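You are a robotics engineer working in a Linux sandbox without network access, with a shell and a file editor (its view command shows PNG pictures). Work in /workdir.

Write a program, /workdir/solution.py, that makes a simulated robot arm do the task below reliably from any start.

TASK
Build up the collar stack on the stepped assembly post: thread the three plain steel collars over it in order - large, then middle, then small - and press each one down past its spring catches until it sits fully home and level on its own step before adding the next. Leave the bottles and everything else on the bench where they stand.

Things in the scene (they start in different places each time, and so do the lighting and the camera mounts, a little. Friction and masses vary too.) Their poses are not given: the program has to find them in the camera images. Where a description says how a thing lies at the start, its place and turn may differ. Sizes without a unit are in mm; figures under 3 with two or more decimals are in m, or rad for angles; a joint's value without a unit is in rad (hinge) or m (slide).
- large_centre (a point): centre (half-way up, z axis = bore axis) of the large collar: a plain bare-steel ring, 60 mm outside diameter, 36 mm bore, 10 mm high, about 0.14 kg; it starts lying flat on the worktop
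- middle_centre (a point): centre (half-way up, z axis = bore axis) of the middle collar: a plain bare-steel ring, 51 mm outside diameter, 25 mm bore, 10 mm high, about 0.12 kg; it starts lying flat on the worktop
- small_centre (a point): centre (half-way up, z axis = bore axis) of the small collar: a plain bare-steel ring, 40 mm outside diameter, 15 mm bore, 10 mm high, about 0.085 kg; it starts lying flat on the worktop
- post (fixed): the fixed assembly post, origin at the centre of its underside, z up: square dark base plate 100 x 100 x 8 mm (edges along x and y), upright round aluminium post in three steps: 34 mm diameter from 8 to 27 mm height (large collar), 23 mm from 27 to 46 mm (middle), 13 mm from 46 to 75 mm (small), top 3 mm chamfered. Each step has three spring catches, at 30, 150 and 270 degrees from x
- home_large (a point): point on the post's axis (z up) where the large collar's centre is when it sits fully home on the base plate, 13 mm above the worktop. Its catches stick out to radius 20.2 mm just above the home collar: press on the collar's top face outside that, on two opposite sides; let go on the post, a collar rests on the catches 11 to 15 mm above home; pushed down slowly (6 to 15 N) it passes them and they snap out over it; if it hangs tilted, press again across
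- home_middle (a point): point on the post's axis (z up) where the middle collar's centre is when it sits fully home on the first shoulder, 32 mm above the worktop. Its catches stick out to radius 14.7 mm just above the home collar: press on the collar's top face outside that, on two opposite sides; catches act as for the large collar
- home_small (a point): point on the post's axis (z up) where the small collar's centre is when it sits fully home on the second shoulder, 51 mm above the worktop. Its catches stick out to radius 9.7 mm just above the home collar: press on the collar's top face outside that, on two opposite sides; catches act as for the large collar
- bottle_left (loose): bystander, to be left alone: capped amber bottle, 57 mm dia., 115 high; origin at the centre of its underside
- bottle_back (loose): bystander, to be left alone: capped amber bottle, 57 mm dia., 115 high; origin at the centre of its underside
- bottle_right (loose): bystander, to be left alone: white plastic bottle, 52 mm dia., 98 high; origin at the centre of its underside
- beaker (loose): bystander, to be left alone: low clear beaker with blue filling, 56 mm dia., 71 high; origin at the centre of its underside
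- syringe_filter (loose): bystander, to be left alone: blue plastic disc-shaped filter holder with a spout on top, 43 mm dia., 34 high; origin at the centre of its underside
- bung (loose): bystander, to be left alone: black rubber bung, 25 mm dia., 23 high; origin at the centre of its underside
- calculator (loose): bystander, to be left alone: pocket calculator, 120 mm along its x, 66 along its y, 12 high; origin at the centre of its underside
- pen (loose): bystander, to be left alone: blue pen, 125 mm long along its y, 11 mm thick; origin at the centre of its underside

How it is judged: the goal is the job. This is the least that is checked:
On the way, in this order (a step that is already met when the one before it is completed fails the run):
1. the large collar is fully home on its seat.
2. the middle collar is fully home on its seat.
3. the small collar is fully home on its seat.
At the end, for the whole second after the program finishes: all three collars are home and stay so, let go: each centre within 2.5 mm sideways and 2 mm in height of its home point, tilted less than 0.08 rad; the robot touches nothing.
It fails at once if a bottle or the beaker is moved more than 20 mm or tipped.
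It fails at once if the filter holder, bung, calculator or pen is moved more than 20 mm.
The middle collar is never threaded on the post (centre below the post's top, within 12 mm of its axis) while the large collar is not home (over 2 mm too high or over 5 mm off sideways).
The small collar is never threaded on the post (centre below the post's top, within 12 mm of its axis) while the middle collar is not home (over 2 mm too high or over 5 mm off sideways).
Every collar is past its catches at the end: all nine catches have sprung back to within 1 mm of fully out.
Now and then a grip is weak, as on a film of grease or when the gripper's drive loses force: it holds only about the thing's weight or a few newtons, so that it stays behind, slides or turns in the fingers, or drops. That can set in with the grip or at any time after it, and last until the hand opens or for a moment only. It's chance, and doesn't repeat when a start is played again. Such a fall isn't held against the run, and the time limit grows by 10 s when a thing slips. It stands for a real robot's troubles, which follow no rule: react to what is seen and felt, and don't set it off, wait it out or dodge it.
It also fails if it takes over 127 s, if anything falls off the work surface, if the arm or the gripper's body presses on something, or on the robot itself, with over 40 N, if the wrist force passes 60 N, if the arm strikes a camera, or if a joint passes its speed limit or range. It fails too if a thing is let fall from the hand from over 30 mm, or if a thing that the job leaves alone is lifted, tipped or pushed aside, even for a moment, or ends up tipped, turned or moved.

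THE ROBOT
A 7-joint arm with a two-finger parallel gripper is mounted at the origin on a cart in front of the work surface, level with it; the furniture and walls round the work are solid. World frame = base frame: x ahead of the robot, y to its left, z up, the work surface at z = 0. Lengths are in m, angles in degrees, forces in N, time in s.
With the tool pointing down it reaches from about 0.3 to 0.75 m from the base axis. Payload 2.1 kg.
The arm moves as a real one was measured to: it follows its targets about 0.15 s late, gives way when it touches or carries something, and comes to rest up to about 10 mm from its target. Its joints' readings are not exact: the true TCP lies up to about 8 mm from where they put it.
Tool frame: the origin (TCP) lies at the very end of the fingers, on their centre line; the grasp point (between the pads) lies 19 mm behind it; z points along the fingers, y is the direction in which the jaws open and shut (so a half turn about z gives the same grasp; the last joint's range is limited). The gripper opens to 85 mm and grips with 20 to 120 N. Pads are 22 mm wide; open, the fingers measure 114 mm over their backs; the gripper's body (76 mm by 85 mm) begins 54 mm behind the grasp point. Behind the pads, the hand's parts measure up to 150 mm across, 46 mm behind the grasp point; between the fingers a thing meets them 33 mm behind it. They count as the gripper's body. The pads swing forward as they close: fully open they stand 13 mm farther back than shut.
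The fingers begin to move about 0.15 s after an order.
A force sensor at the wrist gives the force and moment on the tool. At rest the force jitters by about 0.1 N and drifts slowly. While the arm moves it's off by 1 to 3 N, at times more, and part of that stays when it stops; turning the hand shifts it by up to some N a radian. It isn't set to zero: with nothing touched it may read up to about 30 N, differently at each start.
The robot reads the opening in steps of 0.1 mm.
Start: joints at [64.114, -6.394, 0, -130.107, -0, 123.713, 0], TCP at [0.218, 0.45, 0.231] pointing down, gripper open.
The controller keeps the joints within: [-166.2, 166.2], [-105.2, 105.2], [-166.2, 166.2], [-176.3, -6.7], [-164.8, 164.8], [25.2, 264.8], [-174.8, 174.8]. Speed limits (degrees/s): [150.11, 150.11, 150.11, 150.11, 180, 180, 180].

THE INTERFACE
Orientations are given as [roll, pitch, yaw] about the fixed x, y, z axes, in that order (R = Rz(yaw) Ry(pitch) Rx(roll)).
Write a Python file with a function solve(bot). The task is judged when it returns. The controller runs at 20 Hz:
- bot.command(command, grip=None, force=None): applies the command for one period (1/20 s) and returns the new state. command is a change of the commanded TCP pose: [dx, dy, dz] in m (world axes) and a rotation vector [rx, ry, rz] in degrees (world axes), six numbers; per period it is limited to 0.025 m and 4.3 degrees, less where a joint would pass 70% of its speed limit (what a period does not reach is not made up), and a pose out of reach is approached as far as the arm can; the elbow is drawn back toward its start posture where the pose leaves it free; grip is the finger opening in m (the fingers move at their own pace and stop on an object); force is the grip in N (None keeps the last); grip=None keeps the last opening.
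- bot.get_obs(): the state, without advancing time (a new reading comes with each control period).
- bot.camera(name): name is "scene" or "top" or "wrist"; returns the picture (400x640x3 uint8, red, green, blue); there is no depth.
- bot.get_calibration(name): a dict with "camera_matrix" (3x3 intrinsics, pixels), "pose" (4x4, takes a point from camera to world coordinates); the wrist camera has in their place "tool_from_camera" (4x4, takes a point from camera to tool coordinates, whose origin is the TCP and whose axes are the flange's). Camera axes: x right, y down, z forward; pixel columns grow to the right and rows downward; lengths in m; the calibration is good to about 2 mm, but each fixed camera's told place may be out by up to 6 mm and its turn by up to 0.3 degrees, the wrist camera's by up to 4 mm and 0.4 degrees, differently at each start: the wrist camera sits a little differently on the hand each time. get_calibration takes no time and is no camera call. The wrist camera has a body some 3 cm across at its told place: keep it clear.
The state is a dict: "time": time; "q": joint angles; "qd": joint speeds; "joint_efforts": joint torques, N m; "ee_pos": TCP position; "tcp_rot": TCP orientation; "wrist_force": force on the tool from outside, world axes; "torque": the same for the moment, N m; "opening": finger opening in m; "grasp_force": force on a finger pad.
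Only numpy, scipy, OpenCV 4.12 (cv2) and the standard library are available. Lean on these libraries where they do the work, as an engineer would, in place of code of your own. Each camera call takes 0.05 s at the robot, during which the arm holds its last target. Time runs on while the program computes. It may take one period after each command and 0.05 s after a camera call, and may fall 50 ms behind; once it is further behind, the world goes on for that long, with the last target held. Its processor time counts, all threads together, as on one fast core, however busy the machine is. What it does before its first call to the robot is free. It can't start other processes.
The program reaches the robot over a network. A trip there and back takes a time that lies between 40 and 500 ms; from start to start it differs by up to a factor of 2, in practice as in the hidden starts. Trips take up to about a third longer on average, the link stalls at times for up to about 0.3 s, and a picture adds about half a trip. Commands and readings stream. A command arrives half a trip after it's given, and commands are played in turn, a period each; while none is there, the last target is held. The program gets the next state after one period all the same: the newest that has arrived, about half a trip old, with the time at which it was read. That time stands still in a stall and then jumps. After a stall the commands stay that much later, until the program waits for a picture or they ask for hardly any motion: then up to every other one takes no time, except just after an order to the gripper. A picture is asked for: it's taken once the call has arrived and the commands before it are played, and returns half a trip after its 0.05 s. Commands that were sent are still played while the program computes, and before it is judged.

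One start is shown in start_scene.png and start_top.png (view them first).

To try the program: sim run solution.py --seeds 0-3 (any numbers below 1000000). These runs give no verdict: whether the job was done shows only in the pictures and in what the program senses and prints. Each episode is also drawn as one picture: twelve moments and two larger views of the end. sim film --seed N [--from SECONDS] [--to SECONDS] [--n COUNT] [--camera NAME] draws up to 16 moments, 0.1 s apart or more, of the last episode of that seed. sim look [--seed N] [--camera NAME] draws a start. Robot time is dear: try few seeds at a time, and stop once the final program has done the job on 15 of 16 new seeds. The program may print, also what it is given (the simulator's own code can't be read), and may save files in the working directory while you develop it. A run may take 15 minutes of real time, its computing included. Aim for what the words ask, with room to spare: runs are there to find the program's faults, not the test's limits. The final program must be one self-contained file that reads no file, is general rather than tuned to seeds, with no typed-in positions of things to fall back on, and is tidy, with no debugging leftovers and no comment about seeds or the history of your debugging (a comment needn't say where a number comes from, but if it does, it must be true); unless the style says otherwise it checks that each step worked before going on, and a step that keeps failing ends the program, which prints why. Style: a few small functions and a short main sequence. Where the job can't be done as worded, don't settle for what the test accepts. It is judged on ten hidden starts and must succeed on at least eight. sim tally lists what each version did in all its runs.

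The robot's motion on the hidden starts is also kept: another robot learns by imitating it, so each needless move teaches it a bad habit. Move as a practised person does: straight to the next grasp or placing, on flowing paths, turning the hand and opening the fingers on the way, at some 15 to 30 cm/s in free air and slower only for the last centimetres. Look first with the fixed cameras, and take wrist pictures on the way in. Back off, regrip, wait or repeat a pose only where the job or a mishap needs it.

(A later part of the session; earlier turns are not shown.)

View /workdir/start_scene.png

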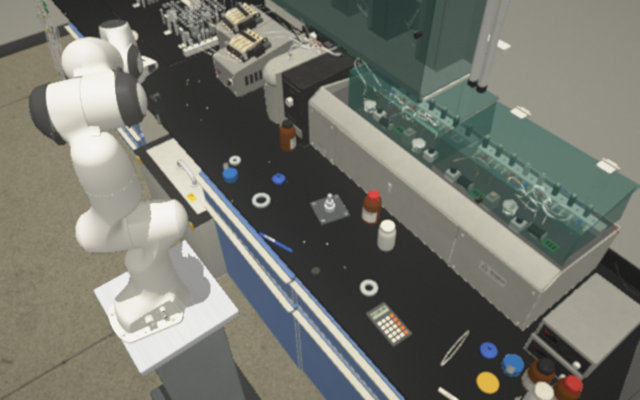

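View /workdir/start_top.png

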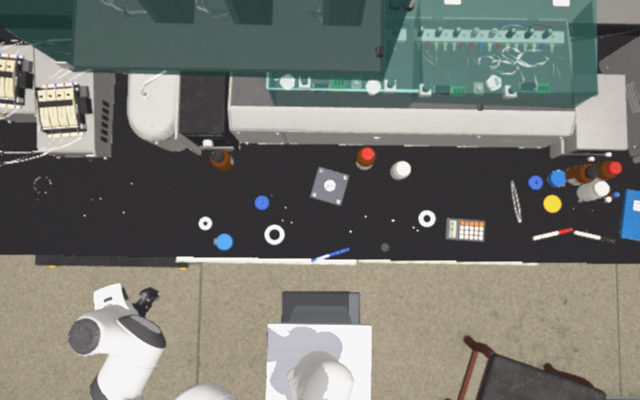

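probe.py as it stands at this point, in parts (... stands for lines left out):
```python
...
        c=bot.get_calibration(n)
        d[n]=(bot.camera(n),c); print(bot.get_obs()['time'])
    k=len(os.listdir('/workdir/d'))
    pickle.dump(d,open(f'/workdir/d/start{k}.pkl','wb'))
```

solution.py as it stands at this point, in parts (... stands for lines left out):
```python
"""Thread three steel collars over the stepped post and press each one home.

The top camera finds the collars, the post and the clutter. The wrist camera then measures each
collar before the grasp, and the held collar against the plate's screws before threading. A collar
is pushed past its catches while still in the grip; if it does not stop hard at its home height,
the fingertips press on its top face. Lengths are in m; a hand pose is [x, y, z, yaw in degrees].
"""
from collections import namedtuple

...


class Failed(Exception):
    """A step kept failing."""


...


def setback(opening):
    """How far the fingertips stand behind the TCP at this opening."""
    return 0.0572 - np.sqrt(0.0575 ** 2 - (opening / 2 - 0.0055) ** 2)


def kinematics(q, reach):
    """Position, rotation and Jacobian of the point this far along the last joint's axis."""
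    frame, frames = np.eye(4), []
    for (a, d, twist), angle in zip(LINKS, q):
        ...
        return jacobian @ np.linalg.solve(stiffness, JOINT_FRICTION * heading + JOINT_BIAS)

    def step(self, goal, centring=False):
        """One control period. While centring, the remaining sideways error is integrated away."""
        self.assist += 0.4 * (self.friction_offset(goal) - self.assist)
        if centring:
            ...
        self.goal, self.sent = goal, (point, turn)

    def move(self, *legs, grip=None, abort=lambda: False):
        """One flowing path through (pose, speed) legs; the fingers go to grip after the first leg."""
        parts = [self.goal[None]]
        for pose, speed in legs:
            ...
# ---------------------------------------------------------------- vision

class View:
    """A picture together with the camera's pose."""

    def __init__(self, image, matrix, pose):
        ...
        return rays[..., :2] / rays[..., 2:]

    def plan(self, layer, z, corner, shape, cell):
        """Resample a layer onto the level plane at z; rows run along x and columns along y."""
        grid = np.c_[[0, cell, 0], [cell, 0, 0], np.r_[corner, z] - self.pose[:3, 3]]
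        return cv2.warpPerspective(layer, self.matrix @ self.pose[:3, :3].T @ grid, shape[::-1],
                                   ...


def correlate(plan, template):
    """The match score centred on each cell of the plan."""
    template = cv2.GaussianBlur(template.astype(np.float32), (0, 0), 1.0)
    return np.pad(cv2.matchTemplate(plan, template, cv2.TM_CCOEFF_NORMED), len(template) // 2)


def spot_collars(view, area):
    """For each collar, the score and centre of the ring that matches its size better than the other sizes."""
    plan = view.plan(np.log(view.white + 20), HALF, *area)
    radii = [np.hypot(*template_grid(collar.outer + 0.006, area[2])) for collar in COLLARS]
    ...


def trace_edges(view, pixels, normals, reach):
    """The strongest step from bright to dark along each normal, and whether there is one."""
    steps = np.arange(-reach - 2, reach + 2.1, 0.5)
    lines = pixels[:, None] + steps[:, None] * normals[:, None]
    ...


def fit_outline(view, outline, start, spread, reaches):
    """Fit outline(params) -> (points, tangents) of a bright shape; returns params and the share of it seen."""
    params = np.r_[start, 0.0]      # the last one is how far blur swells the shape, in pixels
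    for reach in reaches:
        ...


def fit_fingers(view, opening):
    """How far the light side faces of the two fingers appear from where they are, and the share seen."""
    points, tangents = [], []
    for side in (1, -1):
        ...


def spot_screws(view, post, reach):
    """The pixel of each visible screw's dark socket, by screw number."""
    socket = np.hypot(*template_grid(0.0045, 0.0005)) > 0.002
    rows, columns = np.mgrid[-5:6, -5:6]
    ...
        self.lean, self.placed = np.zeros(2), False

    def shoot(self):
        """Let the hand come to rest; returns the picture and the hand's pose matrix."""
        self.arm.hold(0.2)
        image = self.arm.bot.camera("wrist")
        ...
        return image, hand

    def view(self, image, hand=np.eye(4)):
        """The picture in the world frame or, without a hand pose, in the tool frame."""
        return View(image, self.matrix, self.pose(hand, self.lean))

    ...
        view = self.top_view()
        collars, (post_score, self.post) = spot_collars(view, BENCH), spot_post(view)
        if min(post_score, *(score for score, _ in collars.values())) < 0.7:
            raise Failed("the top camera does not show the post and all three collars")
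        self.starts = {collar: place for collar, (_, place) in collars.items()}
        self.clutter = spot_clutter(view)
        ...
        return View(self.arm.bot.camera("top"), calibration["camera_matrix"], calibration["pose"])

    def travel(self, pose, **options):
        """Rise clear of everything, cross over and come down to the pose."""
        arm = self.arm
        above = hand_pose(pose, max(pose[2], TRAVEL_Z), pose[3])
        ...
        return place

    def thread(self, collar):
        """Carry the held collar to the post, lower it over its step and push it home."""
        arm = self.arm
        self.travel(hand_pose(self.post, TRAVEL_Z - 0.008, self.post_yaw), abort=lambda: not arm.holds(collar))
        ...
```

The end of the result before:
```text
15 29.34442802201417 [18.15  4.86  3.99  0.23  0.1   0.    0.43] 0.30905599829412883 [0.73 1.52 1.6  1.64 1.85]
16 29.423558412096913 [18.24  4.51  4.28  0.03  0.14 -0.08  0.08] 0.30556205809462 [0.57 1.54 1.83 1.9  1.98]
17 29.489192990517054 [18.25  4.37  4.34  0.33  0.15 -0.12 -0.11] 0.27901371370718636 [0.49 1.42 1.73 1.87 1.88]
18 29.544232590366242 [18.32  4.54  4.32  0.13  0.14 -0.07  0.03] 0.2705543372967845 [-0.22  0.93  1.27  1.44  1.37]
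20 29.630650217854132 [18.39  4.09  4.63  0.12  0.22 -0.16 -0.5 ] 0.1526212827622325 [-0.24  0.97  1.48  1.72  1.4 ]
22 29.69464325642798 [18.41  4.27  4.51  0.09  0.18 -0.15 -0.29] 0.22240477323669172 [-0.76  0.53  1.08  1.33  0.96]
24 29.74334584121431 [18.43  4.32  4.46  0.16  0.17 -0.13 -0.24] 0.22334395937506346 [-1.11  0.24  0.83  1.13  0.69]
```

```bash
cd /workdir; cat > solution.py <<'E'
"""Thread three steel collars over the stepped post and press each one home.

The top camera finds the collars, the post and the clutter. The wrist camera measures each collar
before and in the grip, and the post (by its plate's screws) before threading. A collar is pushed
past its catches while still held; unless it then stops hard at its home height, the fingertips
press on its top face. Lengths are in m; a hand pose is [x, y, z, yaw in degrees], pointing down.
"""
from collections import namedtuple

import cv2
import numpy as np
from scipy.ndimage import map_coordinates
from scipy.optimize import least_squares
from scipy.spatial.transform import Rotation

# Outer and bore radius, centre height at home, height at which its step begins, catch radius, weight in N.
Collar = namedtuple("Collar", "name outer bore home entry catch weight")
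COLLARS = (Collar("large", 0.030, 0.018, 0.013, 0.027, 0.0202, 1.37),
           Collar("middle", 0.0255, 0.0125, 0.032, 0.046, 0.0147, 1.18),
           Collar("small", 0.020, 0.0075, 0.051, 0.072, 0.0097, 0.83))
HALF = 0.005                                # half a collar's height
PLATE_TOP = 0.008
SCREW_RADIUS, SCREW_TOP = 0.05515, 0.010    # the plate's four screws: distance from the axis, height
BENCH = (np.array([0.25, -0.56]), (260, 560), 0.002)    # searched area: corner, cells, cell size

DT = 0.05
FAST, NEAR, SLOW = 0.28, 0.10, 0.025        # speeds in free air, on the approach and in contact
TRAVEL_Z, LOOK_Z = 0.105, 0.07
GRIP_FORCE, SEAT_FORCE = 80, 20
TIP_CLEARANCE = 0.003                       # fingertips above the underside of a held collar
HOME_TOLERANCE = 0.004
ATTEMPTS = 7

# The arm as an impedance controller with dry friction in its joints.
LINKS = ((0, 0.333, 0), (0, 0, -90), (0, 0.316, 90), (0.0825, 0, 90), (-0.0825, 0.384, -90), (0, 0, 90), (0.088, 0, 90))
FLANGE, TCP = 0.107, 0.2804
JOINT_STIFFNESS = np.diag([40, 30, 50, 25, 35, 25, 10.0])
FLANGE_STIFFNESS = np.diag([750, 750, 750, 15, 15, 15.0])
JOINT_FRICTION = np.array([0.92, 1.47, 0.81, 0.68, 0.86, 0.82, 0.35])
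JOINT_BIAS = np.array([0, -0.8, 0, 0.33, 0.05, 0.13, 0])

ON_BENCH, IN_HAND, ASKEW, ON_POST, LOST, HOME = (
    "on the bench", "in the hand", "askew in the hand", "on the post but not home", "out of sight", "home")


class Failed(Exception):
    """A step kept failing."""


# ---------------------------------------------------------------- motion

def hand_pose(point, z, yaw):
    return np.r_[point[:2], z, yaw]


def down(yaw):
    return Rotation.from_euler("xyz", [180, 0, yaw], degrees=True)


def setback(opening):
    """How far the fingertips stand behind the TCP at this opening."""
    return 0.0572 - np.sqrt(0.0575 ** 2 - (opening / 2 - 0.0055) ** 2)


def kinematics(q, reach):
    """Position, rotation and Jacobian of the point this far along the last joint's axis."""
    frame, frames = np.eye(4), []
    for (a, d, twist), angle in zip(LINKS, q):
        c, s, ct, st = np.cos(angle), np.sin(angle), np.cos(np.radians(twist)), np.sin(np.radians(twist))
        frame = frame @ [[c, -s, 0, a], [s * ct, c * ct, -st, -st * d], [s * st, c * st, ct, ct * d], [0, 0, 0, 1]]
        frames.append(frame)
    axes, origins = np.array(frames)[:, :3, 2], np.array(frames)[:, :3, 3]
    point = origins[-1] + reach * axes[-1]
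    return point, Rotation.from_matrix(frame[:3, :3]), np.c_[np.cross(axes, point - origins), axes].T


class Arm:
    """Follows hand poses, offsetting each command by what joint friction and the load would swallow."""

    def __init__(self, bot):
        self.bot, self.obs = bot, bot.get_obs()
        self.goal = np.r_[self.obs["ee_pos"], self.obs["tcp_rot"][2]]
        self.goal_q = np.radians(self.obs["q"])
        self.sent = self.goal[:3], down(self.goal[3])
        self.assist, self.trim = np.zeros(6), np.zeros(3)
        self.grip, self.load, self.rest_force = None, 0.0, 0.0

    def friction_offset(self, goal):
        point, turn, jacobian = kinematics(self.goal_q, TCP)
        flange = kinematics(self.goal_q, FLANGE)[2]
        inverse = np.linalg.pinv(jacobian)
        elbow_pull = -0.04 * self.goal_q[2] * (np.eye(7) - inverse @ jacobian)[2]
        self.goal_q += inverse @ np.r_[goal[:3] - point, (down(goal[3]) * turn.inv()).as_rotvec()] + elbow_pull
        heading = np.clip((np.degrees(self.goal_q) - self.obs["q"]) / 0.1, -1, 1)
        torque = JOINT_FRICTION * heading + JOINT_BIAS + self.load * jacobian[2]
        return jacobian @ np.linalg.solve(flange.T @ FLANGE_STIFFNESS @ flange + JOINT_STIFFNESS, torque)

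    def step(self, goal, centring=False):
        """One control period. While centring, the remaining sideways error is integrated away."""
        self.assist += 0.4 * (self.friction_offset(goal) - self.assist)
        if centring:
            error = np.clip(goal[:2] - self.obs["ee_pos"][:2], -0.002, 0.002)
            self.trim[:2] = np.clip(self.trim[:2] + 1.2 * DT * error, -0.005, 0.005)
        point = goal[:3] + self.assist[:3] + self.trim
        turn = Rotation.from_rotvec(self.assist[3:]) * down(goal[3])
        change = np.r_[point - self.sent[0], (turn * self.sent[1].inv()).as_rotvec(degrees=True)]
        self.obs = self.bot.command(change, grip=self.grip, force=GRIP_FORCE)
        self.goal, self.sent = goal, (point, turn)

    def move(self, *legs, grip=None, abort=lambda: False):
        """One flowing path through (pose, speed) legs; the fingers go to grip after the first leg."""
        parts = [self.goal[None]]
        for pose, speed in legs:
            start = parts[-1][-1]
            seconds = max(np.linalg.norm(pose[:3] - start[:3]) / speed, abs(pose[3] - start[3]) / 80, DT)
            parts.append(np.linspace(start, pose, int(np.ceil(seconds / DT)) + 1)[1:])
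        path, window = np.vstack(parts), np.hanning(13)[1:-1]
        tick, last = 0, len(path) - 1
        while tick < last + len(window) - 1:
            if abort():
                last = min(last, tick)
            tick += 1
            if grip is not None and tick > len(parts[1]):
                self.grip = grip
            self.step(np.average(path[np.clip(tick - np.arange(len(window)), 0, last)], axis=0, weights=window))

    def travel(self, pose, **options):
        """Rise clear of everything, cross over and come down to the pose."""
        self.move((self.at_height(max(self.goal[2], TRAVEL_Z)), 0.2),
                  (hand_pose(pose, max(pose[2], TRAVEL_Z), pose[3]), FAST), (pose, 0.14), **options)

    def hold(self, seconds):
        for _ in range(round(seconds / DT)):
            self.step(self.goal)

    def at_height(self, z):
        return hand_pose(self.goal, z, self.goal[3])

    def holds(self, collar):
        return -0.009 < self.obs["opening"] - 2 * collar.outer < 0.003

    def zero_force(self):
        self.rest_force = self.obs["wrist_force"][2]

    def lower(self, pose, floor, lead, force, centring=True, search=0.0):
        """Go down through the pose, then aim no more than lead below the hand, which bounds the push.

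        With a search radius the hand spirals out meanwhile. Returns True on passing the floor height,
        False when the hand stalls against the given force or the time is up.
        """
        level, since = self.obs["ee_pos"][2], self.obs["time"]
        for t in np.arange(0, 7, DT):
            z, now = self.obs["ee_pos"][2], self.obs["time"]
            if z < floor:
                return True
            if z < level - 0.0004:
                level, since = z, now
            if now - since > 0.3 and self.obs["wrist_force"][2] - self.rest_force > force:
                break
            aim = pose[:2] + search * t / 7 * np.array([np.cos(3.5 * t), np.sin(3.5 * t)])
            speed = np.clip(3 * (self.goal[2] - pose[2] - 0.008), SLOW, min(NEAR, SLOW + 0.25 * t))
            height = max(self.goal[2] - speed * DT, min(z - lead, pose[2]))
            self.step(hand_pose(self.goal + 0.3 * (np.r_[aim, 0, 0] - self.goal), height, pose[3]), centring and t > 0.5)
        return False

    def unload(self):
        """Take the push off."""
        for z in np.linspace(self.goal[2], self.obs["ee_pos"][2], 7)[1:]:
            self.step(self.at_height(z))


# ---------------------------------------------------------------- vision

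class View:
    """A picture together with the camera's pose."""

    def __init__(self, image, matrix, pose):
        self.image, self.matrix, self.pose = image, matrix, pose
        self.white = image.min(axis=2).astype(np.float32)

    def project(self, points):
        rays = (points - self.pose[:3, 3]) @ self.pose[:3, :3] @ self.matrix.T
        return rays[..., :2] / rays[..., 2:]

    def plan(self, layer, z, corner, shape, cell):
        """Resample a layer onto the level plane at z; rows run along x and columns along y."""
        grid = np.c_[[0, cell, 0], [cell, 0, 0], np.r_[corner, z] - self.pose[:3, 3]]
        return cv2.warpPerspective(layer, self.matrix @ self.pose[:3, :3].T @ grid, shape[::-1],
                                   flags=cv2.INTER_LINEAR | cv2.WARP_INVERSE_MAP)


def area_round(point, radius, cell):
    return point[:2] - radius, (2 * round(radius / cell) + 1,) * 2, cell


def template_grid(radius, cell):
    n = round(radius / cell)
    return np.mgrid[-n:n + 1, -n:n + 1] * cell


def correlate(plan, template):
    """The match score centred on each cell of the plan."""
    template = cv2.GaussianBlur(template.astype(np.float32), (0, 0), 1.0)
    return np.pad(cv2.matchTemplate(plan, template, cv2.TM_CCOEFF_NORMED), len(template) // 2)


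def peak(scores, area):
    index = np.unravel_index(scores.argmax(), scores.shape)
    return scores[index], area[0] + area[2] * np.array(index)


def spot_collars(view, area, ignore=None):
    """For each collar, the score and centre of the ring that matches its size better than the other sizes."""
    plan = view.plan(np.log(view.white + 20), HALF, *area)
    radii = [np.hypot(*template_grid(collar.outer + 0.006, area[2])) for collar in COLLARS]
    scores = [correlate(plan, (r > collar.bore) & (r < collar.outer)) for collar, r in zip(COLLARS, radii)]
    best = cv2.dilate(np.max(scores, axis=0), np.ones((15, 15)))
    if ignore is not None:
        row, column = np.rint((ignore[:2] - area[0]) / area[2])
        cv2.circle(best, (int(column), int(row)), round(0.03 / area[2]), 2.0, -1)
    peaks = [peak(own * (own >= best), area) for own in scores]
    return {collar: (score, np.r_[xy, HALF]) for collar, (score, xy) in zip(COLLARS, peaks)}


def spot_post(view):
    """The score and the plate's pose: x, y, z, then its turn and two slopes in rad."""
    plan = view.plan(view.white, PLATE_TOP, *BENCH)
    x, y = template_grid(0.072, BENCH[2])
    found = []
    for turn in np.radians(np.arange(0, 90, 10)):
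        u, v = abs(x * np.cos(turn) + y * np.sin(turn)), abs(y * np.cos(turn) - x * np.sin(turn))
        plate = 1.0 * (np.maximum(u, v) < 0.05) + (np.hypot(u, v) < 0.017) + (np.hypot(u - 0.039, v - 0.039) < 0.005)
        score, xy = peak(correlate(plan, plate), BENCH)
        found.append((score, np.r_[xy, 0, turn, 0, 0]))
    return max(found, key=lambda f: f[0])


def spot_clutter(view):
    """Points of all things on the dark worktop, and of the bulky coloured or white ones, which may be tall."""
    plan = cv2.medianBlur(view.plan(view.image, HALF, *BENCH), 7).astype(float)
    light, white = plan.max(axis=2), plan.min(axis=2)
    things = light > 1.4 * np.percentile(light, 35) + 8
    things[:np.argmax(things.mean(axis=1) < 0.3)] = False       # the floor, in front of the bench
    bulky = (things & ((light > 1.7 * white) | (white > 0.65 * white.max()))).astype(np.uint8)
    tall = cv2.morphologyEx(bulky, cv2.MORPH_OPEN, cv2.getStructuringElement(cv2.MORPH_ELLIPSE, (11, 11)))
    return [BENCH[0] + 2 * BENCH[2] * np.argwhere(mask[::2, ::2]) for mask in (things, tall)]


def trace_edges(view, pixels, normals, reach):
    """The strongest step from bright to dark along each normal, and whether there is one."""
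    steps = np.arange(-reach - 2, reach + 2.1, 0.5)
    lines = pixels[:, None] + steps[:, None] * normals[:, None]
    profiles = map_coordinates(view.white, [lines[..., 1], lines[..., 0]], order=1, mode="nearest")
    contrast = np.log((profiles[:, 2:-6] + 10) / (profiles[:, 6:-2] + 10))
    at = (contrast * (1 - 0.3 * abs(steps[4:-4]) / reach)).argmax(axis=1)
    drops = np.minimum(np.diff(np.take_along_axis(profiles, at[:, None] + np.arange(9), axis=1)), 0) ** 2 + 1e-6
    offsets = steps[at] + drops @ np.arange(0.25, 4, 0.5) / drops.sum(axis=1)
    return pixels + offsets[:, None] * normals, contrast.max(axis=1) > 0.06


def fit_outline(view, outline, start, spread, reaches):
    """Fit outline(params) -> (points, tangents) of a bright shape; returns params and the share of it seen."""
    change = np.zeros(len(start) + 1)       # in units of the spread; the last is the blur's swelling of the shape
    for reach in reaches:
        points, tangents = outline(start + spread * change[:-1])
        along = view.project(points + 1e-4 * tangents) - view.project(points)
        normals = along[:, ::-1] * [-1, 1] / np.linalg.norm(along, axis=1, keepdims=True)
        edges, seen = trace_edges(view, view.project(points), normals, reach)

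        def misfit(p):
            gaps = ((view.project(outline(start + spread * p[:-1])[0]) - edges) * normals).sum(axis=1) + 0.3 * p[-1]
            return np.r_[gaps * seen, 0.5 * p]

        fit = least_squares(misfit, change, loss="cauchy", f_scale=reach / 4, max_nfev=12)
        change = fit.x
    return start + spread * change[:-1], np.mean(seen & (abs(fit.fun[:len(seen)]) < 1.2))


def fit_collar(view, collar, start, spread=(0.01, 0.01, 0.01, 0.1, 0.1)):
    """A collar's centre and two tilts in rad, from its silhouette and that of its bore, and the share seen."""
    angles = np.linspace(0, 2 * np.pi, 61, endpoint=False)
    radial = np.tile(np.c_[np.cos(angles), np.sin(angles), 0 * angles], (2, 1))
    side = np.repeat([1, -1], len(angles))[:, None]
    rim = radial * np.where(side > 0, 0.992 * collar.outer, collar.bore + 0.0004)       # the walls are faceted
    half = np.array([0, 0, HALF - 0.0006])                                              # the rims are bevelled

    def outline(p):
        turn = Rotation.from_rotvec([p[3], p[4], 0]).as_matrix()
        eye = (view.pose[:3, 3] - p[:3]) @ turn
        wall_seen = ((eye - rim) * radial * side).sum(axis=1, keepdims=True) > 0
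        points = rim + np.where(wall_seen, -half, half) * np.sign(eye[2])
        return points @ turn.T + p[:3], np.cross([0, 0, np.sign(eye[2])], radial * side) @ turn.T

    return fit_outline(view, outline, start, np.array(spread), (9, 4, 2.5))


def fit_fingers(view, opening):
    """How far the light side faces of the two fingers appear from where they are, and the share seen."""
    points, tangents = [], []
    for side in (1, -1):
        low, high = sorted(side * (opening / 2 + np.array([0.0028, 0.008])))
        corners = np.c_[[-0.008] * 4, [low, low, high, high], np.array([-0.03, 0, 0, -0.03]) - setback(opening)]
        for a, b in zip(corners, corners[1:]):
            points += list(np.linspace(a, b, 16)[3:-3])
            tangents += [(b - a) / np.linalg.norm(b - a)] * 10
    return fit_outline(view, lambda p: (points + p, np.array(tangents)), np.zeros(3), 0.005, (14, 5, 2.5))


def screw_places(post):
    angles = post[3] + np.radians([45, 135, 225, 315])
    flat = SCREW_RADIUS * np.c_[np.cos(angles), np.sin(angles)]
    return post[:3] + np.c_[flat, SCREW_TOP + flat @ post[4:]]


def spot_screws(view, post, reach):
    """The pixel of each visible screw's dark socket, by screw number."""
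    socket = np.hypot(*template_grid(0.0045, 0.0005)) > 0.002
    rows, columns = np.mgrid[-5:6, -5:6]
    found = {}
    for number, place in enumerate(screw_places(post)):
        area = area_round(place, reach + 0.0045, 0.0005)
        score, xy = peak(correlate(view.plan(view.white, place[2], *area), socket), area)
        pixel = view.project(np.r_[xy, place[2]])
        patch = cv2.getRectSubPix(view.white, (11, 11), tuple(pixel))
        if score > 0.72 and patch[5, 5] < 0.75 * patch.max():
            dark = np.maximum(0.7 * patch.max() + 0.3 * patch[5, 5] - patch, 0) * (np.hypot(rows, columns) < 5.5)
            found[number] = pixel + [np.average(columns, weights=dark), np.average(rows, weights=dark)]
    return found


class WristCamera:
    """The wrist camera, with its place on the hand and its lean corrected from what it sees."""

    def __init__(self, arm):
        calibration = arm.bot.get_calibration("wrist")
        self.arm, self.matrix = arm, calibration["camera_matrix"]
        self.mount = np.array(calibration["tool_from_camera"])
        self.lean, self.placed = np.zeros(2), False

    def shoot(self, settle=0.2):
        """Let the hand come to rest; returns the picture and the hand's pose matrix."""
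        self.arm.hold(settle)
        image = self.arm.bot.camera("wrist")
        obs = self.arm.obs = self.arm.bot.get_obs()
        if not self.placed and not self.arm.load:
            shift, share = fit_fingers(self.view(image), obs["opening"])
            if share > 0.7:
                self.mount[:3, 3] -= shift
                self.placed = True
        hand = np.eye(4)
        hand[:3, :3], hand[:3, 3] = Rotation.from_euler("xyz", obs["tcp_rot"], degrees=True).as_matrix(), obs["ee_pos"]
        return image, hand

    def view(self, image, hand=np.eye(4)):
        """The picture in the world frame or, without a hand pose, in the tool frame."""
        return View(image, self.matrix, self.pose(hand, self.lean))

    def pose(self, hand, lean):
        leaning = np.eye(4)
        leaning[:3, :3] = Rotation.from_rotvec([*lean, 0]).as_matrix()
        return hand @ leaning @ self.mount

    def locate_post(self, shots, post, reach):
        """The plate's pose from its screws, or None. Shots from two heights also give its slope and the lean."""
        views = [self.view(*shot) for shot in shots]
        screws = [spot_screws(view, post, reach) for view in views]
        if min(map(len, screws)) < 2:
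            return None
        start = np.r_[post, self.lean]

        def misfit(p):
            gaps = [(p - start)[4:] / (0.08 if len(shots) > 1 else 1e-4)]
            for view, (_, hand), found in zip(views, shots, screws):
                view.pose = self.pose(hand, p[6:])
                gaps += [view.project(screw_places(p[:6])[number]) - pixel for number, pixel in found.items()]
            return np.concatenate(gaps)

        fit = least_squares(misfit, start, x_scale=0.01)
        print("   post", [list(s) for s in screws], np.round(fit.x[:3] * 1e3, 2), np.degrees(fit.x[3:]).round(2), abs(fit.fun).max().round(2))  #DEV
        if abs(fit.fun).max() > 2.5 or abs(fit.x[2]) > 0.02:
            return None
        self.lean = fit.x[6:]
        return fit.x[:6]


# ---------------------------------------------------------------- the job

def apart(points, centre):
    return np.hypot(*(points - centre[:2]).T)


def clear_yaw(clutter, point, own_radius, preferred, choices=np.arange(-90, 91, 5)):
    """The yaw nearest the preferred one at which the fingers clear all things and the knuckles the tall ones."""
    things, tall = [points[(apart(points, point) > own_radius) & (apart(points, point) < 0.12)] - point[:2]
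                    for points in clutter]

    def cost(yaw):
        crowding = 0
        for points, length, width in ((things, 0.05, 0.011), (tall, 0.075, 0.02)):
            across, along = abs(points @ down(yaw).as_matrix()[:2, :2]).T
            gap = np.hypot(np.maximum(along - length + width, 0), across) - width
            crowding += max(0.018 - gap.min(initial=1), 0)
        return crowding + 1e-4 * abs(yaw - preferred)

    return min(choices, key=cost)


def good_grip(collar):
    """The centre and tilts of a well-gripped collar in the tool frame."""
    return np.array([0, 0, TIP_CLEARANCE - HALF - setback(2 * collar.outer), 0, 0])


def is_level(fit):
    return np.hypot(*fit[3:]) < np.radians(7)


class Job:
    """What is known of the bench, and the steps. Each step returns where its collar is afterwards."""

    def __init__(self, bot):
        self.arm = Arm(bot)
        self.camera = WristCamera(self.arm)
        view = self.top_view()
        collars, (post_score, self.post) = spot_collars(view, BENCH), spot_post(view)
        if min(post_score, *(score for score, _ in collars.values())) < 0.7:
            raise Failed("the top camera does not show the post and all three collars")
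        self.starts = {collar: place for collar, (_, place) in collars.items()}
        self.places = dict(self.starts)
        self.clutter = spot_clutter(view)
        self.post_yaw = clear_yaw(self.clutter, self.post, 0.074, 0)
        self.post_reach = 0.022     # how far from their expected places the screws are sought
        self.held = None            # centre and tilts of the held collar in the tool frame

    def top_view(self):
        calibration = self.arm.bot.get_calibration("top")
        return View(self.arm.bot.camera("top"), calibration["camera_matrix"], calibration["pose"])

    def let_go(self, collar):
        self.arm.unload()
        self.arm.grip, self.arm.load = 2 * collar.outer + 0.012, 0
        self.arm.hold(0.25)

    def measure_post(self, *shots):
        post = self.camera.locate_post(shots, self.post, self.post_reach)
        if post is not None:
            self.post, self.post_reach = post, 0.006
        return post is not None

    def pick(self, collar):
        """Measure the collar from just above it, grip it near the fingertips and see how it sits there."""
        arm, place = self.arm, self.places[collar]
        self.clutter = [points[apart(points, self.starts[collar]) > collar.outer + 0.008] for points in self.clutter]
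        yaw = clear_yaw(self.clutter, place, 0, (arm.goal[3] + self.post_yaw) / 2)
        arm.travel(hand_pose(place, LOOK_Z, yaw), grip=2 * collar.outer + 0.018)
        view = self.camera.view(*self.camera.shoot())
        _, rough = spot_collars(view, area_round(place, 0.07, 0.001))[collar]
        fit, share = fit_collar(view, collar, np.r_[rough, 0, 0])
        print("   look", collar.name, yaw, (fit[:3] * 1e3).round(1), ((fit[:3] - place) * 1e3).round(1), np.degrees(fit[3:]).round(1), round(share, 2), (self.camera.mount[:3, 3] * 1e3).round(1))  #DEV
        if share < 0.5:
            return LOST
        self.places[collar] = fit[:3]
        z = fit[2] + good_grip(collar)[2]
        arm.move((hand_pose(fit, z + 0.03, yaw), 0.16), (hand_pose(fit, z + 0.006, yaw), NEAR),
                 (hand_pose(fit, z, yaw), SLOW))
        arm.grip = 2 * collar.outer - 0.014
        image, _ = self.camera.shoot(0.55)
        self.held, share = fit_collar(self.camera.view(image), collar, good_grip(collar))
        print("   grip", arm.obs["time"], arm.obs["opening"], round(arm.obs["grasp_force"]), ((arm.obs["ee_pos"] - arm.goal[:3]) * 1e3).round(1), ((self.held - good_grip(collar))[:3] * 1e3).round(2), np.degrees(self.held[3:]).round(1), round(share, 2))  #DEV
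        if not arm.holds(collar) or arm.obs["grasp_force"] < GRIP_FORCE / 4:
            self.let_go(collar)
            return ON_BENCH
        arm.load = collar.weight
        return IN_HAND if share > 0.5 and is_level(self.held) else ASKEW

    def thread(self, collar):
        """Carry the held collar to the post, lower it over its step and push it home."""
        arm = self.arm

        def underside_at(z):
            return np.r_[self.post[:3] + [0, 0, z + HALF] - down(self.post_yaw).apply(self.held[:3]), self.post_yaw]

        arm.travel(underside_at(0.098), abort=lambda: not arm.holds(collar))
        if not arm.holds(collar):
            return LOST
        shot = self.camera.shoot()
        was = self.held  #DEV
        self.held, share = fit_collar(self.camera.view(shot[0]), collar, self.held, (0, 0, 0.004, 0, 0.1))
        print("   hover", arm.obs["time"], ((self.held - was)[2] * 1e3).round(2), np.degrees(self.held[3:]).round(1), round(share, 2))  #DEV
        if not arm.holds(collar):
            return LOST
        if share < 0.4 or not is_level(self.held) or not self.measure_post(shot):
            return ASKEW
        if collar is COLLARS[0]:
            arm.move((underside_at(0.085), NEAR), (underside_at(0.048), NEAR))
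            self.measure_post(shot, self.camera.shoot())
        arm.zero_force()
        inside, floor = underside_at(collar.entry - 0.006), underside_at(collar.entry - 0.0025)[2]
        entered = arm.lower(inside, floor, 0.007, 3.5)
        print("   entry", entered, arm.obs["time"], ((arm.obs["ee_pos"] - underside_at(collar.entry)[:3]) * 1e3).round(1), (arm.trim * 1e3).round(1))  #DEV
        if not entered and arm.holds(collar):
            entered = arm.lower(inside, floor, 0.005, np.inf, search=0.0035)
            print("   search", entered, arm.obs["time"], ((arm.obs["ee_pos"] - underside_at(collar.entry)[:3]) * 1e3).round(1))  #DEV
        if not entered and arm.holds(collar):
            return ASKEW
        seated = arm.holds(collar) and abs(self.push(underside_at(collar.home - HALF))) < HOME_TOLERANCE and arm.holds(collar)
        self.let_go(collar)
        return HOME if seated else ON_POST

    def push(self, home):
        """Push straight down to a hard stop; returns how far above the home pose the hand ends up."""
        arm = self.arm
        arm.lower(hand_pose(arm.obs["ee_pos"], arm.goal[2], home[3]), home[2] - 0.006, 0.032, SEAT_FORCE, centring=False)
        print("   push", arm.obs["time"], ((arm.obs["ee_pos"] - home[:3]) * 1e3).round(2), round(arm.obs["wrist_force"][2] - arm.rest_force, 1), arm.obs["opening"], round(arm.obs["grasp_force"]))  #DEV
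        return arm.obs["ee_pos"][2] - home[2]

    def press(self, collar):
        """Press on the top face of a collar lying on the post, on two opposite sides and, if need be, across."""
        arm, gap = self.arm, 2 * (collar.catch + 0.002)
        across = [yaw for yaw in range(-90, 91, 5) if 55 <= abs(yaw - self.post_yaw) <= 125]

        def tips_at(z):
            return hand_pose(self.post, self.post[2] + z - setback(gap), yaw)

        for yaw in (self.post_yaw, clear_yaw(self.clutter, self.post, 0.074, self.post_yaw, across)):
            above = tips_at(collar.entry + 0.026)
            if apart(arm.goal[:2], self.post) < 0.01:
                arm.move((arm.at_height(max(above[2], arm.goal[2])), NEAR), (above, NEAR))
            else:
                arm.travel(above, grip=gap)
            arm.grip = gap
            arm.hold(0.4)
            arm.zero_force()
            on_step, floor = tips_at(collar.entry + 0.004), tips_at(collar.entry + 0.0075)[2]
            if arm.lower(on_step, floor, 0.007, 3.5) or arm.lower(on_step, floor, 0.006, np.inf, search=0.005):
                height = self.push(tips_at(collar.home + HALF))
            else:
                height = np.inf
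            arm.unload()
            if height < HOME_TOLERANCE:
                return HOME if height > -0.004 else LOST
        return ON_POST

    def put_back(self, collar):
        """Lay a collar that cannot be threaded as it is held flat on its starting place."""
        arm, place = self.arm, self.starts[collar]
        yaw = clear_yaw(self.clutter, place, 0, arm.goal[3])
        arm.travel(hand_pose(place, 0.05, yaw), abort=lambda: not arm.holds(collar))
        if not arm.holds(collar):
            return LOST
        arm.hold(0.3)
        arm.zero_force()
        arm.lower(hand_pose(place, 0.015, yaw), -0.02, 0.014, 6, centring=False)
        self.let_go(collar)
        self.places[collar] = place
        return ON_BENCH

    def find(self, collar):
        """Look for a dropped collar, if need be with the arm drawn back; if it is nowhere, try the post."""
        arm = self.arm
        arm.load = 0
        for drawn_back in (False, True):
            if drawn_back:
                arm.travel(hand_pose([0.32, arm.goal[1]], 0.2, arm.goal[3]))
            elif arm.goal[2] < LOOK_Z:
                arm.move((arm.at_height(TRAVEL_Z), 0.2))
            score, place = spot_collars(self.top_view(), BENCH, self.post)[collar]
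            print("   find top", score, place)  #DEV
            if score < 0.75:
                score, place = spot_collars(self.camera.view(*self.camera.shoot(0)), BENCH, self.post)[collar]
                print("   find wrist", score, place)  #DEV
            if score > 0.65:
                self.places[collar] = place
                return ON_BENCH
        return ON_POST


def assemble(job, collar):
    """Take the step that the collar's whereabouts call for until it is home."""
    steps = {ON_BENCH: job.pick, IN_HAND: job.thread, ASKEW: job.put_back, ON_POST: job.press, LOST: job.find}
    where = ON_BENCH
    for _ in range(14):
        where = steps[where](collar)
        print(f"{job.arm.obs['time']:5.1f} s: the {collar.name} collar is {where}")
        if where == HOME:
            return
    raise Failed(f"the {collar.name} collar is still {where} after repeated tries")


def solve(bot):
    try:
        job = Job(bot)
        for collar in COLLARS:
            assemble(job, collar)
        job.arm.move((job.arm.at_height(TRAVEL_Z), 0.2))
    except Failed as reason:
        print("Stopped:", reason)
E
python3 - <<'E'
import pickle,numpy as np
from solution import *
ims=[]
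for k in range(12):
    im,c=pickle.load(open(f'/workdir/d/start{k}.pkl','rb'))['top'];v=View(im,c['camera_matrix'],c['pose']);s,p=spot_post(v);cl=spot_clutter(v)
    pl=v.plan(im,HALF,*BENCH)[...,::-1].copy()
    for pts,col in zip(cl,((0,255,0),(0,0,255))):
        ij=np.rint((pts-BENCH[0])/.002).astype(int);pl[ij[:,0],ij[:,1]]=col
    for x,r in [(p,.074)]+[(x,c.outer+.008) for c,(s,x) in spot_collars(v,BENCH).items()]:
        y=clear_yaw(cl,x,r,0);d=down(y).as_matrix()[:2,1]*.075
        cv2.line(pl,*[tuple(((x[:2]+s*d-BENCH[0])/.002).astype(int)[::-1]) for s in(1,-1)],(0,255,255),2)
    ims.append(pl[::-1,::-1])
cv2.imwrite('m0.png',np.vstack([np.hstack(ims[i:i+3]) for i in range(0,12,3)]))
E
cat solution.py logger.py > dev.py; sim run dev.py --seeds 0-3
```

View /workdir/m0.png

```text
seed 0: ran (45.96 s, 0.07 s of it while the program computed)
  peaks (forces smoothed over 0.04 s; joint_speed as a share of its limit): {'wrist_N': 31.6, 'joint_speed': 0.25}
  printed:
       look large 30 [433.6 171.9   6.9] [ 3.6 -0.1  1.9] [-0.4 -1.5] 1.0 [ -83.5  -23.6 -141.4]
       grip 5.4417 0.056259 86 [-0.1 -0.1  1.7] [-1.01 -0.22  1.55] [-0.5  0.8] 0.91
      5.4 s: the large collar is in the hand
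       hover 8.2667 -0.04 [-0.5  0.8] 0.66
       post [[0, 1, 2, 3]] [546.94 -88.97   5.97] [56.14  0.   -0.    0.   -0.  ] 0.46
       post [[0, 1, 2, 3], [0, 1, 2]] [546.67 -86.07   4.78] [56.16  0.61  1.16  2.07 -0.4 ] 0.45
       entry True 11.2 [-0.4  0.3 -3. ] [ 1.3 -0.4  0. ]
       push 12.85 [ 1.58 -0.35 -2.2 ] 21.1 0.056259 87
     13.4 s: the large collar is home
       look middle 0 [509.5 403.3   7.5] [3.5 3.3 2.5] [ 1.6 -1.8] 0.98 [ -83.5  -23.6 -141.4]
       grip 19.2833 0.047082000000000006 83 [ 0.8 -0.1  1.2] [-2.21  0.16  0.72] [1.8 1.2] 0.87
     19.3 s: the middle collar is in the hand
       hover 22.9667 0.05 [1.8 1.6] 0.61
       post [[0, 1, 2]] [546.14 -85.58   4.85] [56.17  0.61  1.16  2.07 -0.4 ] 0.07
       entry True 24.825 [-0.   0.3 -2.8] [2.3 0.3 0. ]
       push 26.6917 [ 2.67 -1.2  -3.23] 20.8 0.047082000000000006 85
     27.2 s: the middle collar is home
       look small 10 [ 497.  -285.9    4.5] [ 5.  -1.9 -0.5] [ 0.7 -2.2] 0.99 [ -83.5  -23.6 -141.4]
       grip 32.2833 0.036043 81 [ 4.7 -3.5  3. ] [-2.9   0.19  1.39] [1.5 0.3] 0.85
     32.3 s: the small collar is in the hand
       hover 34.7917 -0.05 [1.5 0.2] 0.61
       post [[0, 1, 2]] [546.22 -86.24   5.05] [56.12  0.61  1.16  2.07 -0.4 ] 0.03
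       entry True 36.1583 [ 1.5  0.8 -2.9] [ 1.2 -1.4  0. ]
       push 38.2167 [ 2.5  -0.75 -4.44] 20.6 0.036043 82
     38.8 s: the small collar is on the post but not home
       push 43.25 [ 1.22 -0.63 -0.83] 20.2 0.023408 10
     43.6 s: the small collar is home
    log 2
seed 1: ran (57.88 s, 0.06 s of it while the program computed)
  peaks (forces smoothed over 0.04 s; joint_speed as a share of its limit): {'wrist_N': 30.89, 'joint_speed': 0.23}
  printed:
       look large 30 [467.2 364.6   7.9] [11.2 -5.4  2.9] [-0.2 -1.7] 1.0 [ -83.   -27.8 -142. ]
       grip 5.3083 0.055727000000000006 88 [1.  0.1 1.3] [-1.14 -0.35  1.13] [-0.5  1.1] 0.9
      5.3 s: the large collar is in the hand
       hover 8.3583 0.02 [-0.5  1.4] 0.71
       post [[0, 1, 2, 3]] [574.3   52.66   6.05] [29.89  0.   -0.    0.   -0.  ] 0.61
       post [[0, 1, 2, 3], [0, 1, 2]] [572.65  52.62   5.11] [30.08 -0.28 -0.76  0.   -1.32] 0.55
       entry True 11.5333 [-0.3  0.  -3.3] [1.3 0.1 0. ]
       push 13.2167 [ 2.64  0.14 -2.47] 20.9 0.055727000000000006 89
     13.7 s: the large collar is home
       look middle 0 [ 498.7 -229.5    8.8] [ 12.7 -13.5   3.8] [-1.5 -0.3] 1.0 [ -83.   -27.8 -142. ]
       grip 19.2667 0.046816 82 [1.5 1.4 1.3] [-3.98 -0.2   2.94] [-0.9 -0.3] 0.89
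     19.3 s: the middle collar is in the hand
       hover 22.1417 -4.36 [ -0.9 -12.7] 0.48
     22.1 s: the middle collar is askew in the hand
     27.5 s: the middle collar is on the bench
       look middle 0 [ 485.1 -217.6    6.6] [-0.9 -1.6  1.6] [-1.4 -0.2] 1.0 [ -83.   -27.8 -142. ]
       grip 31.9083 0.047348 83 [1.5 0.5 1.4] [-3.16 -0.21  1.1 ] [-0.6 -0.3] 0.89
     31.9 s: the middle collar is in the hand
       hover 34.7333 0.09 [-0.6  0. ] 0.59
       post [[0, 1, 2, 3]] [572.33  49.97   5.19] [30.12 -0.28 -0.76  0.   -1.32] 0.23
       entry True 36.4583 [ 0.2 -0.2 -2.8] [ 2.  -0.9  0. ]
       push 38.2 [ 3.28  2.06 -3.21] 20.8 0.047215 85
     38.7 s: the middle collar is home
       look small 0 [486.2 124.4   0.7] [12.2 -9.6 -4.3] [-1.4 -0.7] 0.98 [ -83.   -27.8 -142. ]
       grip 43.6583 0.036176 82 [ 4.9 -4.5  5.9] [-3.74  0.16  1.41] [-0.2  0.1] 0.82
     43.7 s: the small collar is in the hand
       hover 45.9333 0.21 [-0.2  0.3] 0.54
       post [[0, 1, 2, 3]] [571.65  52.91   5.32] [30.35 -0.28 -0.76  0.   -1.32] 0.22
       entry True 47.35 [ 1.1 -2.3 -3. ] [1.1 1.3 0. ]
       push 49.8417 [ 3.03 -1.33 -5.11] 28.1 0.036176 83
     50.4 s: the small collar is on the post but not home
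       push 55.1667 [ 1.35  0.54 -0.98] 20.5 0.023408 10
     55.5 s: the small collar is home
    log 3
seed 2: ran (107.52 s, 0.07 s of it while the program computed)
  peaks (forces smoothed over 0.04 s; joint_speed as a share of its limit): {'wrist_N': 52.46, 'joint_speed': 0.28}
  printed:
       look large 30 [420.1 155.5   6.7] [ 2.1 -0.5  1.7] [-0.1 -0.9] 0.99 [ -84.3  -24.6 -143. ]
       grip 5.5167 0.057722 19 [-0.8 -0.3  1.1] [-1.58 -0.47  0.98] [-0.4  1.1] 0.97
      6.0 s: the large collar is on the bench
       look large 15 [423.2 155.6   9.1] [3.1 0.  2.3] [ 0.1 -1.2] 0.98 [ -84.3  -24.6 -143. ]
       grip 10.5 0.055328 85 [-0.1 -0.1  1.6] [-2.85  0.89  3.44] [ 3.  14.1] 0.41
     10.5 s: the large collar is askew in the hand
     15.2 s: the large collar is on the bench
       look large 5 [417.7 154.9   7.8] [-0.3 -1.1  2.8] [-0.1 -1.5] 0.99 [ -84.3  -24.6 -143. ]
       grip 19.6917 0.05586 85 [ 0.2 -0.1  1.3] [-4.99 -0.79  0.39] [-16.1  52.6] 0.63
     19.7 s: the large collar is askew in the hand
     24.4 s: the large collar is on the bench
       look large 0 [415.5 155.6   8.8] [-2.5 -0.4  3.8] [ 0.  -1.2] 1.0 [ -84.3  -24.6 -143. ]
       grip 28.8667 0.054929000000000006 84 [ 1.  -1.   1.6] [-5.43 -0.03 -4.2 ] [1.9 4.9] 0.42
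     28.9 s: the large collar is askew in the hand
     33.7 s: the large collar is on the bench
       look large 0 [411.9 157.1   6.5] [-6.1  1.1  1.5] [-0.2 -1.2] 0.98 [ -84.3  -24.6 -143. ]
       grip 38.175 0.055594000000000005 85 [ 0.4 -1.9  1.1] [-1.98  0.38  2.71] [ 2.1 -4.5] 0.78
     38.2 s: the large collar is in the hand
       hover 40.7583 3.15 [2.1 4.8] 0.54
       post [[0, 1, 2, 3]] [501.49 -58.92   5.12] [61.35  0.   -0.    0.   -0.  ] 0.27
       post [[0, 1, 2, 3], [0, 1, 2]] [501.84 -60.81   4.69] [61.32  0.75 -1.38 -1.25  0.14] 0.3
       entry True 43.6417 [-0.7  0.  -2.6] [ 0.6 -0.2  0. ]
       push 45.2 [ 3.34  0.71 -7.44] 11.1 0.055594000000000005 86
     45.7 s: the large collar is on the post but not home
       push 49.95 [ 1.06 -0.4  -0.87] 20.5 0.044422 10
     50.2 s: the large collar is home
       look middle -55 [ 450.  -267.3    6.6] [ 0.  -7.3  1.6] [-1.2  0.1] 1.0 [ -84.3  -24.6 -143. ]
       grip 55.0583 0.047348 82 [0.8 1.1 1. ] [-1.65 -0.33  1.12] [-0.9  1.4] 0.9
     55.1 s: the middle collar is in the hand
       hover 57.7083 -0.08 [-0.9  1.7] 0.74
       post [[0, 1, 2]] [502.67 -64.37   3.31] [61.37  0.75 -1.38 -1.25  0.14] 0.06
       entry False 59.7333 [ 0.8  0.3 -2.1] [ 1.5 -1.2  0. ]
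       search False 66.7333 [ 1.3 -0.3 -2.1]
     66.7 s: the middle collar is askew in the hand
     72.0 s: the middle collar is on the bench
       look middle -55 [ 446.9 -261.7    8.4] [-3.1 -1.7  3.4] [-1.6  0.1] 1.0 [ -84.3  -24.6 -143. ]
       grip 76.2083 0.046816 83 [-3.2  0.3  1.5] [-0.87 -0.3   3.48] [-0.8  1.3] 0.89
     76.2 s: the middle collar is in the hand
       hover 78.7333 -0.09 [-0.8  1.6] 0.7
       post [[0, 1, 2]] [501.51 -64.57   4.31] [61.35  0.75 -1.38 -1.25  0.14] 0.07
       entry True 80.4417 [-2.2  0.5 -3.1] [-2.4 -0.6  0. ]
       push 81.5417 [-1.31  0.32 15.26] 27.1 0.046816 85
     82.1 s: the middle collar is on the post but not home
       push 86.875 [ 0.19  2.31 -0.49] 20.1 0.033383 10
     87.2 s: the middle collar is home
       look small 0 [546.7 423.2   7.2] [ 4.7 -2.8  2.2] [-0.8 -2.7] 0.98 [ -84.3  -24.6 -143. ]
       grip 92.9833 0.036176 82 [-0.3 -2.   1.6] [-1.55 -0.08  1.91] [-1.2  2. ] 0.81
     93.0 s: the small collar is in the hand
       hover 96.5167 0.02 [-1.2  2.2] 0.67
       post [[0, 1, 2]] [501.69 -61.34   4.13] [61.31  0.75 -1.38 -1.25  0.14] 0.07
       entry True 97.9083 [-0.4 -1.4 -3. ] [ 0.6 -0.6  0. ]
       push 99.9 [ 1.16 -0.04 -4.37] 20.7 0.036176 83
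    100.5 s: the small collar is on the post but not home
       push 104.8583 [ 0.52 -0.75 -0.33] 20.4 0.023408 10
    105.1 s: the small collar is home
    log 5
seed 3: ran (95.62 s, 0.07 s of it while the program computed)
  peaks (forces smoothed over 0.04 s; joint_speed as a share of its limit): {'wrist_N': 30.33, 'joint_speed': 0.36}
  printed:
       look large 30 [ 461.4 -300.8    6.7] [5.4 3.2 1.7] [-0.6 -1. ] 0.99 [ -81.   -24.9 -141. ]
       grip 7.0667 0.056126 85 [ 2.5 -0.7  1.3] [-1.06 -0.36  0.45] [-0.9  0.4] 0.91
      7.1 s: the large collar is in the hand
       hover 9.7917 0.61 [-0.9 -0.1] 0.82
       post [[0, 1, 2, 3]] [587.76 -79.37   5.89] [27.37  0.   -0.    0.   -0.  ] 0.68
       post [[0, 1, 2, 3], [0, 1, 2]] [586.82 -77.56   4.9 ] [27.43  0.5   0.75  1.32 -0.85] 0.29
       entry True 12.7917 [-0.7  0.6 -3. ] [ 1.3 -0.8  0. ]
       push 14.5667 [ 2.67  0.07 -3.27] 20.6 0.055993 106
     15.2 s: the large collar is home
       look middle -5 [508.4 326.7   7.3] [8.4 8.7 2.3] [ 0.7 -1. ] 1.0 [ -81.   -24.9 -141. ]
       grip 20.8667 0.047481 83 [ 1.  -1.7  1.4] [-1.84  0.05  1.21] [1.3 0.7] 0.89
     20.9 s: the middle collar is in the hand
       hover 24.1667 0.14 [1.3 0.9] 0.79
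       post [[0, 1, 3]] [585.96 -77.62   4.76] [27.45  0.5   0.75  1.32 -0.85] 0.05
       entry True 25.875 [ 0.2  0.4 -3.3] [ 1.9 -0.   0. ]
       push 27.6667 [ 3.06 -0.13 -2.89] 21.2 0.047481 85
     28.2 s: the middle collar is home
       look small 0 [414.7 157.9   4.6] [12.7  7.9 -0.4] [ 0.6 -1.3] 0.98 [ -81.   -24.9 -141. ]
       grip 33.3917 0.035511 80 [ 2.5 -0.2  1.8] [0.45 1.03 9.84] [ 2.2 25.9] 0.43
     33.4 s: the small collar is askew in the hand
     38.2 s: the small collar is on the bench
       look small 0 [398.9 151.    0.9] [-3.1  1.  -4.1] [ 0.3 -1.7] 1.0 [ -81.   -24.9 -141. ]
       grip 42.6417 0.035777 85 [ 3.9 -1.8  5.1] [-0.5  -0.07  2.44] [-16.1   5.3] 0.39
     42.6 s: the small collar is askew in the hand
     47.5 s: the small collar is on the bench
       look small 0 [400.8 151.7   4.1] [-1.2  1.7 -0.9] [ 0.4 -1.7] 1.0 [ -81.   -24.9 -141. ]
       grip 51.7083 0.035511 80 [ 2.3 -1.   2.1] [-0.87 -0.9   3.62] [-22.4   2.6] 0.34
     51.7 s: the small collar is askew in the hand
     56.5 s: the small collar is on the bench
       look small 0 [399.  152.2   4.9] [-3.   2.2 -0.1] [ 0.4 -1.7] 1.0 [ -81.   -24.9 -141. ]
       grip 60.7833 0.035644 80 [ 2.7 -0.2  1.3] [-0.89 -0.08  2.74] [-14.3   7.3] 0.39
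     60.8 s: the small collar is askew in the hand
     65.8 s: the small collar is on the bench
       look small 0 [397.7 151.3   3.7] [-4.3  1.3 -1.3] [ 0.2 -1.8] 1.0 [ -81.   -24.9 -141. ]
       grip 70.2917 0.035910000000000004 81 [ 3.4 -0.4  2.4] [0.23 1.63 6.77] [-11.8  40.4] 0.6
     70.3 s: the small collar is askew in the hand
     75.3 s: the small collar is on the bench
       look small 0 [402.2 152.7   4.9] [ 0.2  2.7 -0.1] [ 0.4 -1.4] 1.0 [ -81.   -24.9 -141. ]
       grip 79.5917 0.035378 80 [ 2.7 -0.2  1.4] [ -8.85  -0.76 -10.68] [-4.1 -3.6] 0.44
     79.6 s: the small collar is askew in the hand
     84.3 s: the small collar is on the bench
       look small 0 [397.3 151.5   1.1] [-4.7  1.5 -3.9] [ 0.2 -2. ] 1.0 [ -81.   -24.9 -141. ]
       grip 88.8667 0.035777 85 [ 3.8 -0.4  4.9] [ 2.54  2.24 11.96] [-7.8 31.9] 0.48
     88.9 s: the small collar is askew in the hand
     93.9 s: the small collar is on the bench
    Stopped: the small collar is still on the bench after repeated tries
    log 4
seed 0 drawn, picture: /workdir/pics/film_21_0.png
seed 1 drawn, picture: /workdir/pics/film_21_1.png
seed 2 drawn, picture: /workdir/pics/film_21_2.png
seed 3 drawn, picture: /workdir/pics/film_21_3.png
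4 run
```

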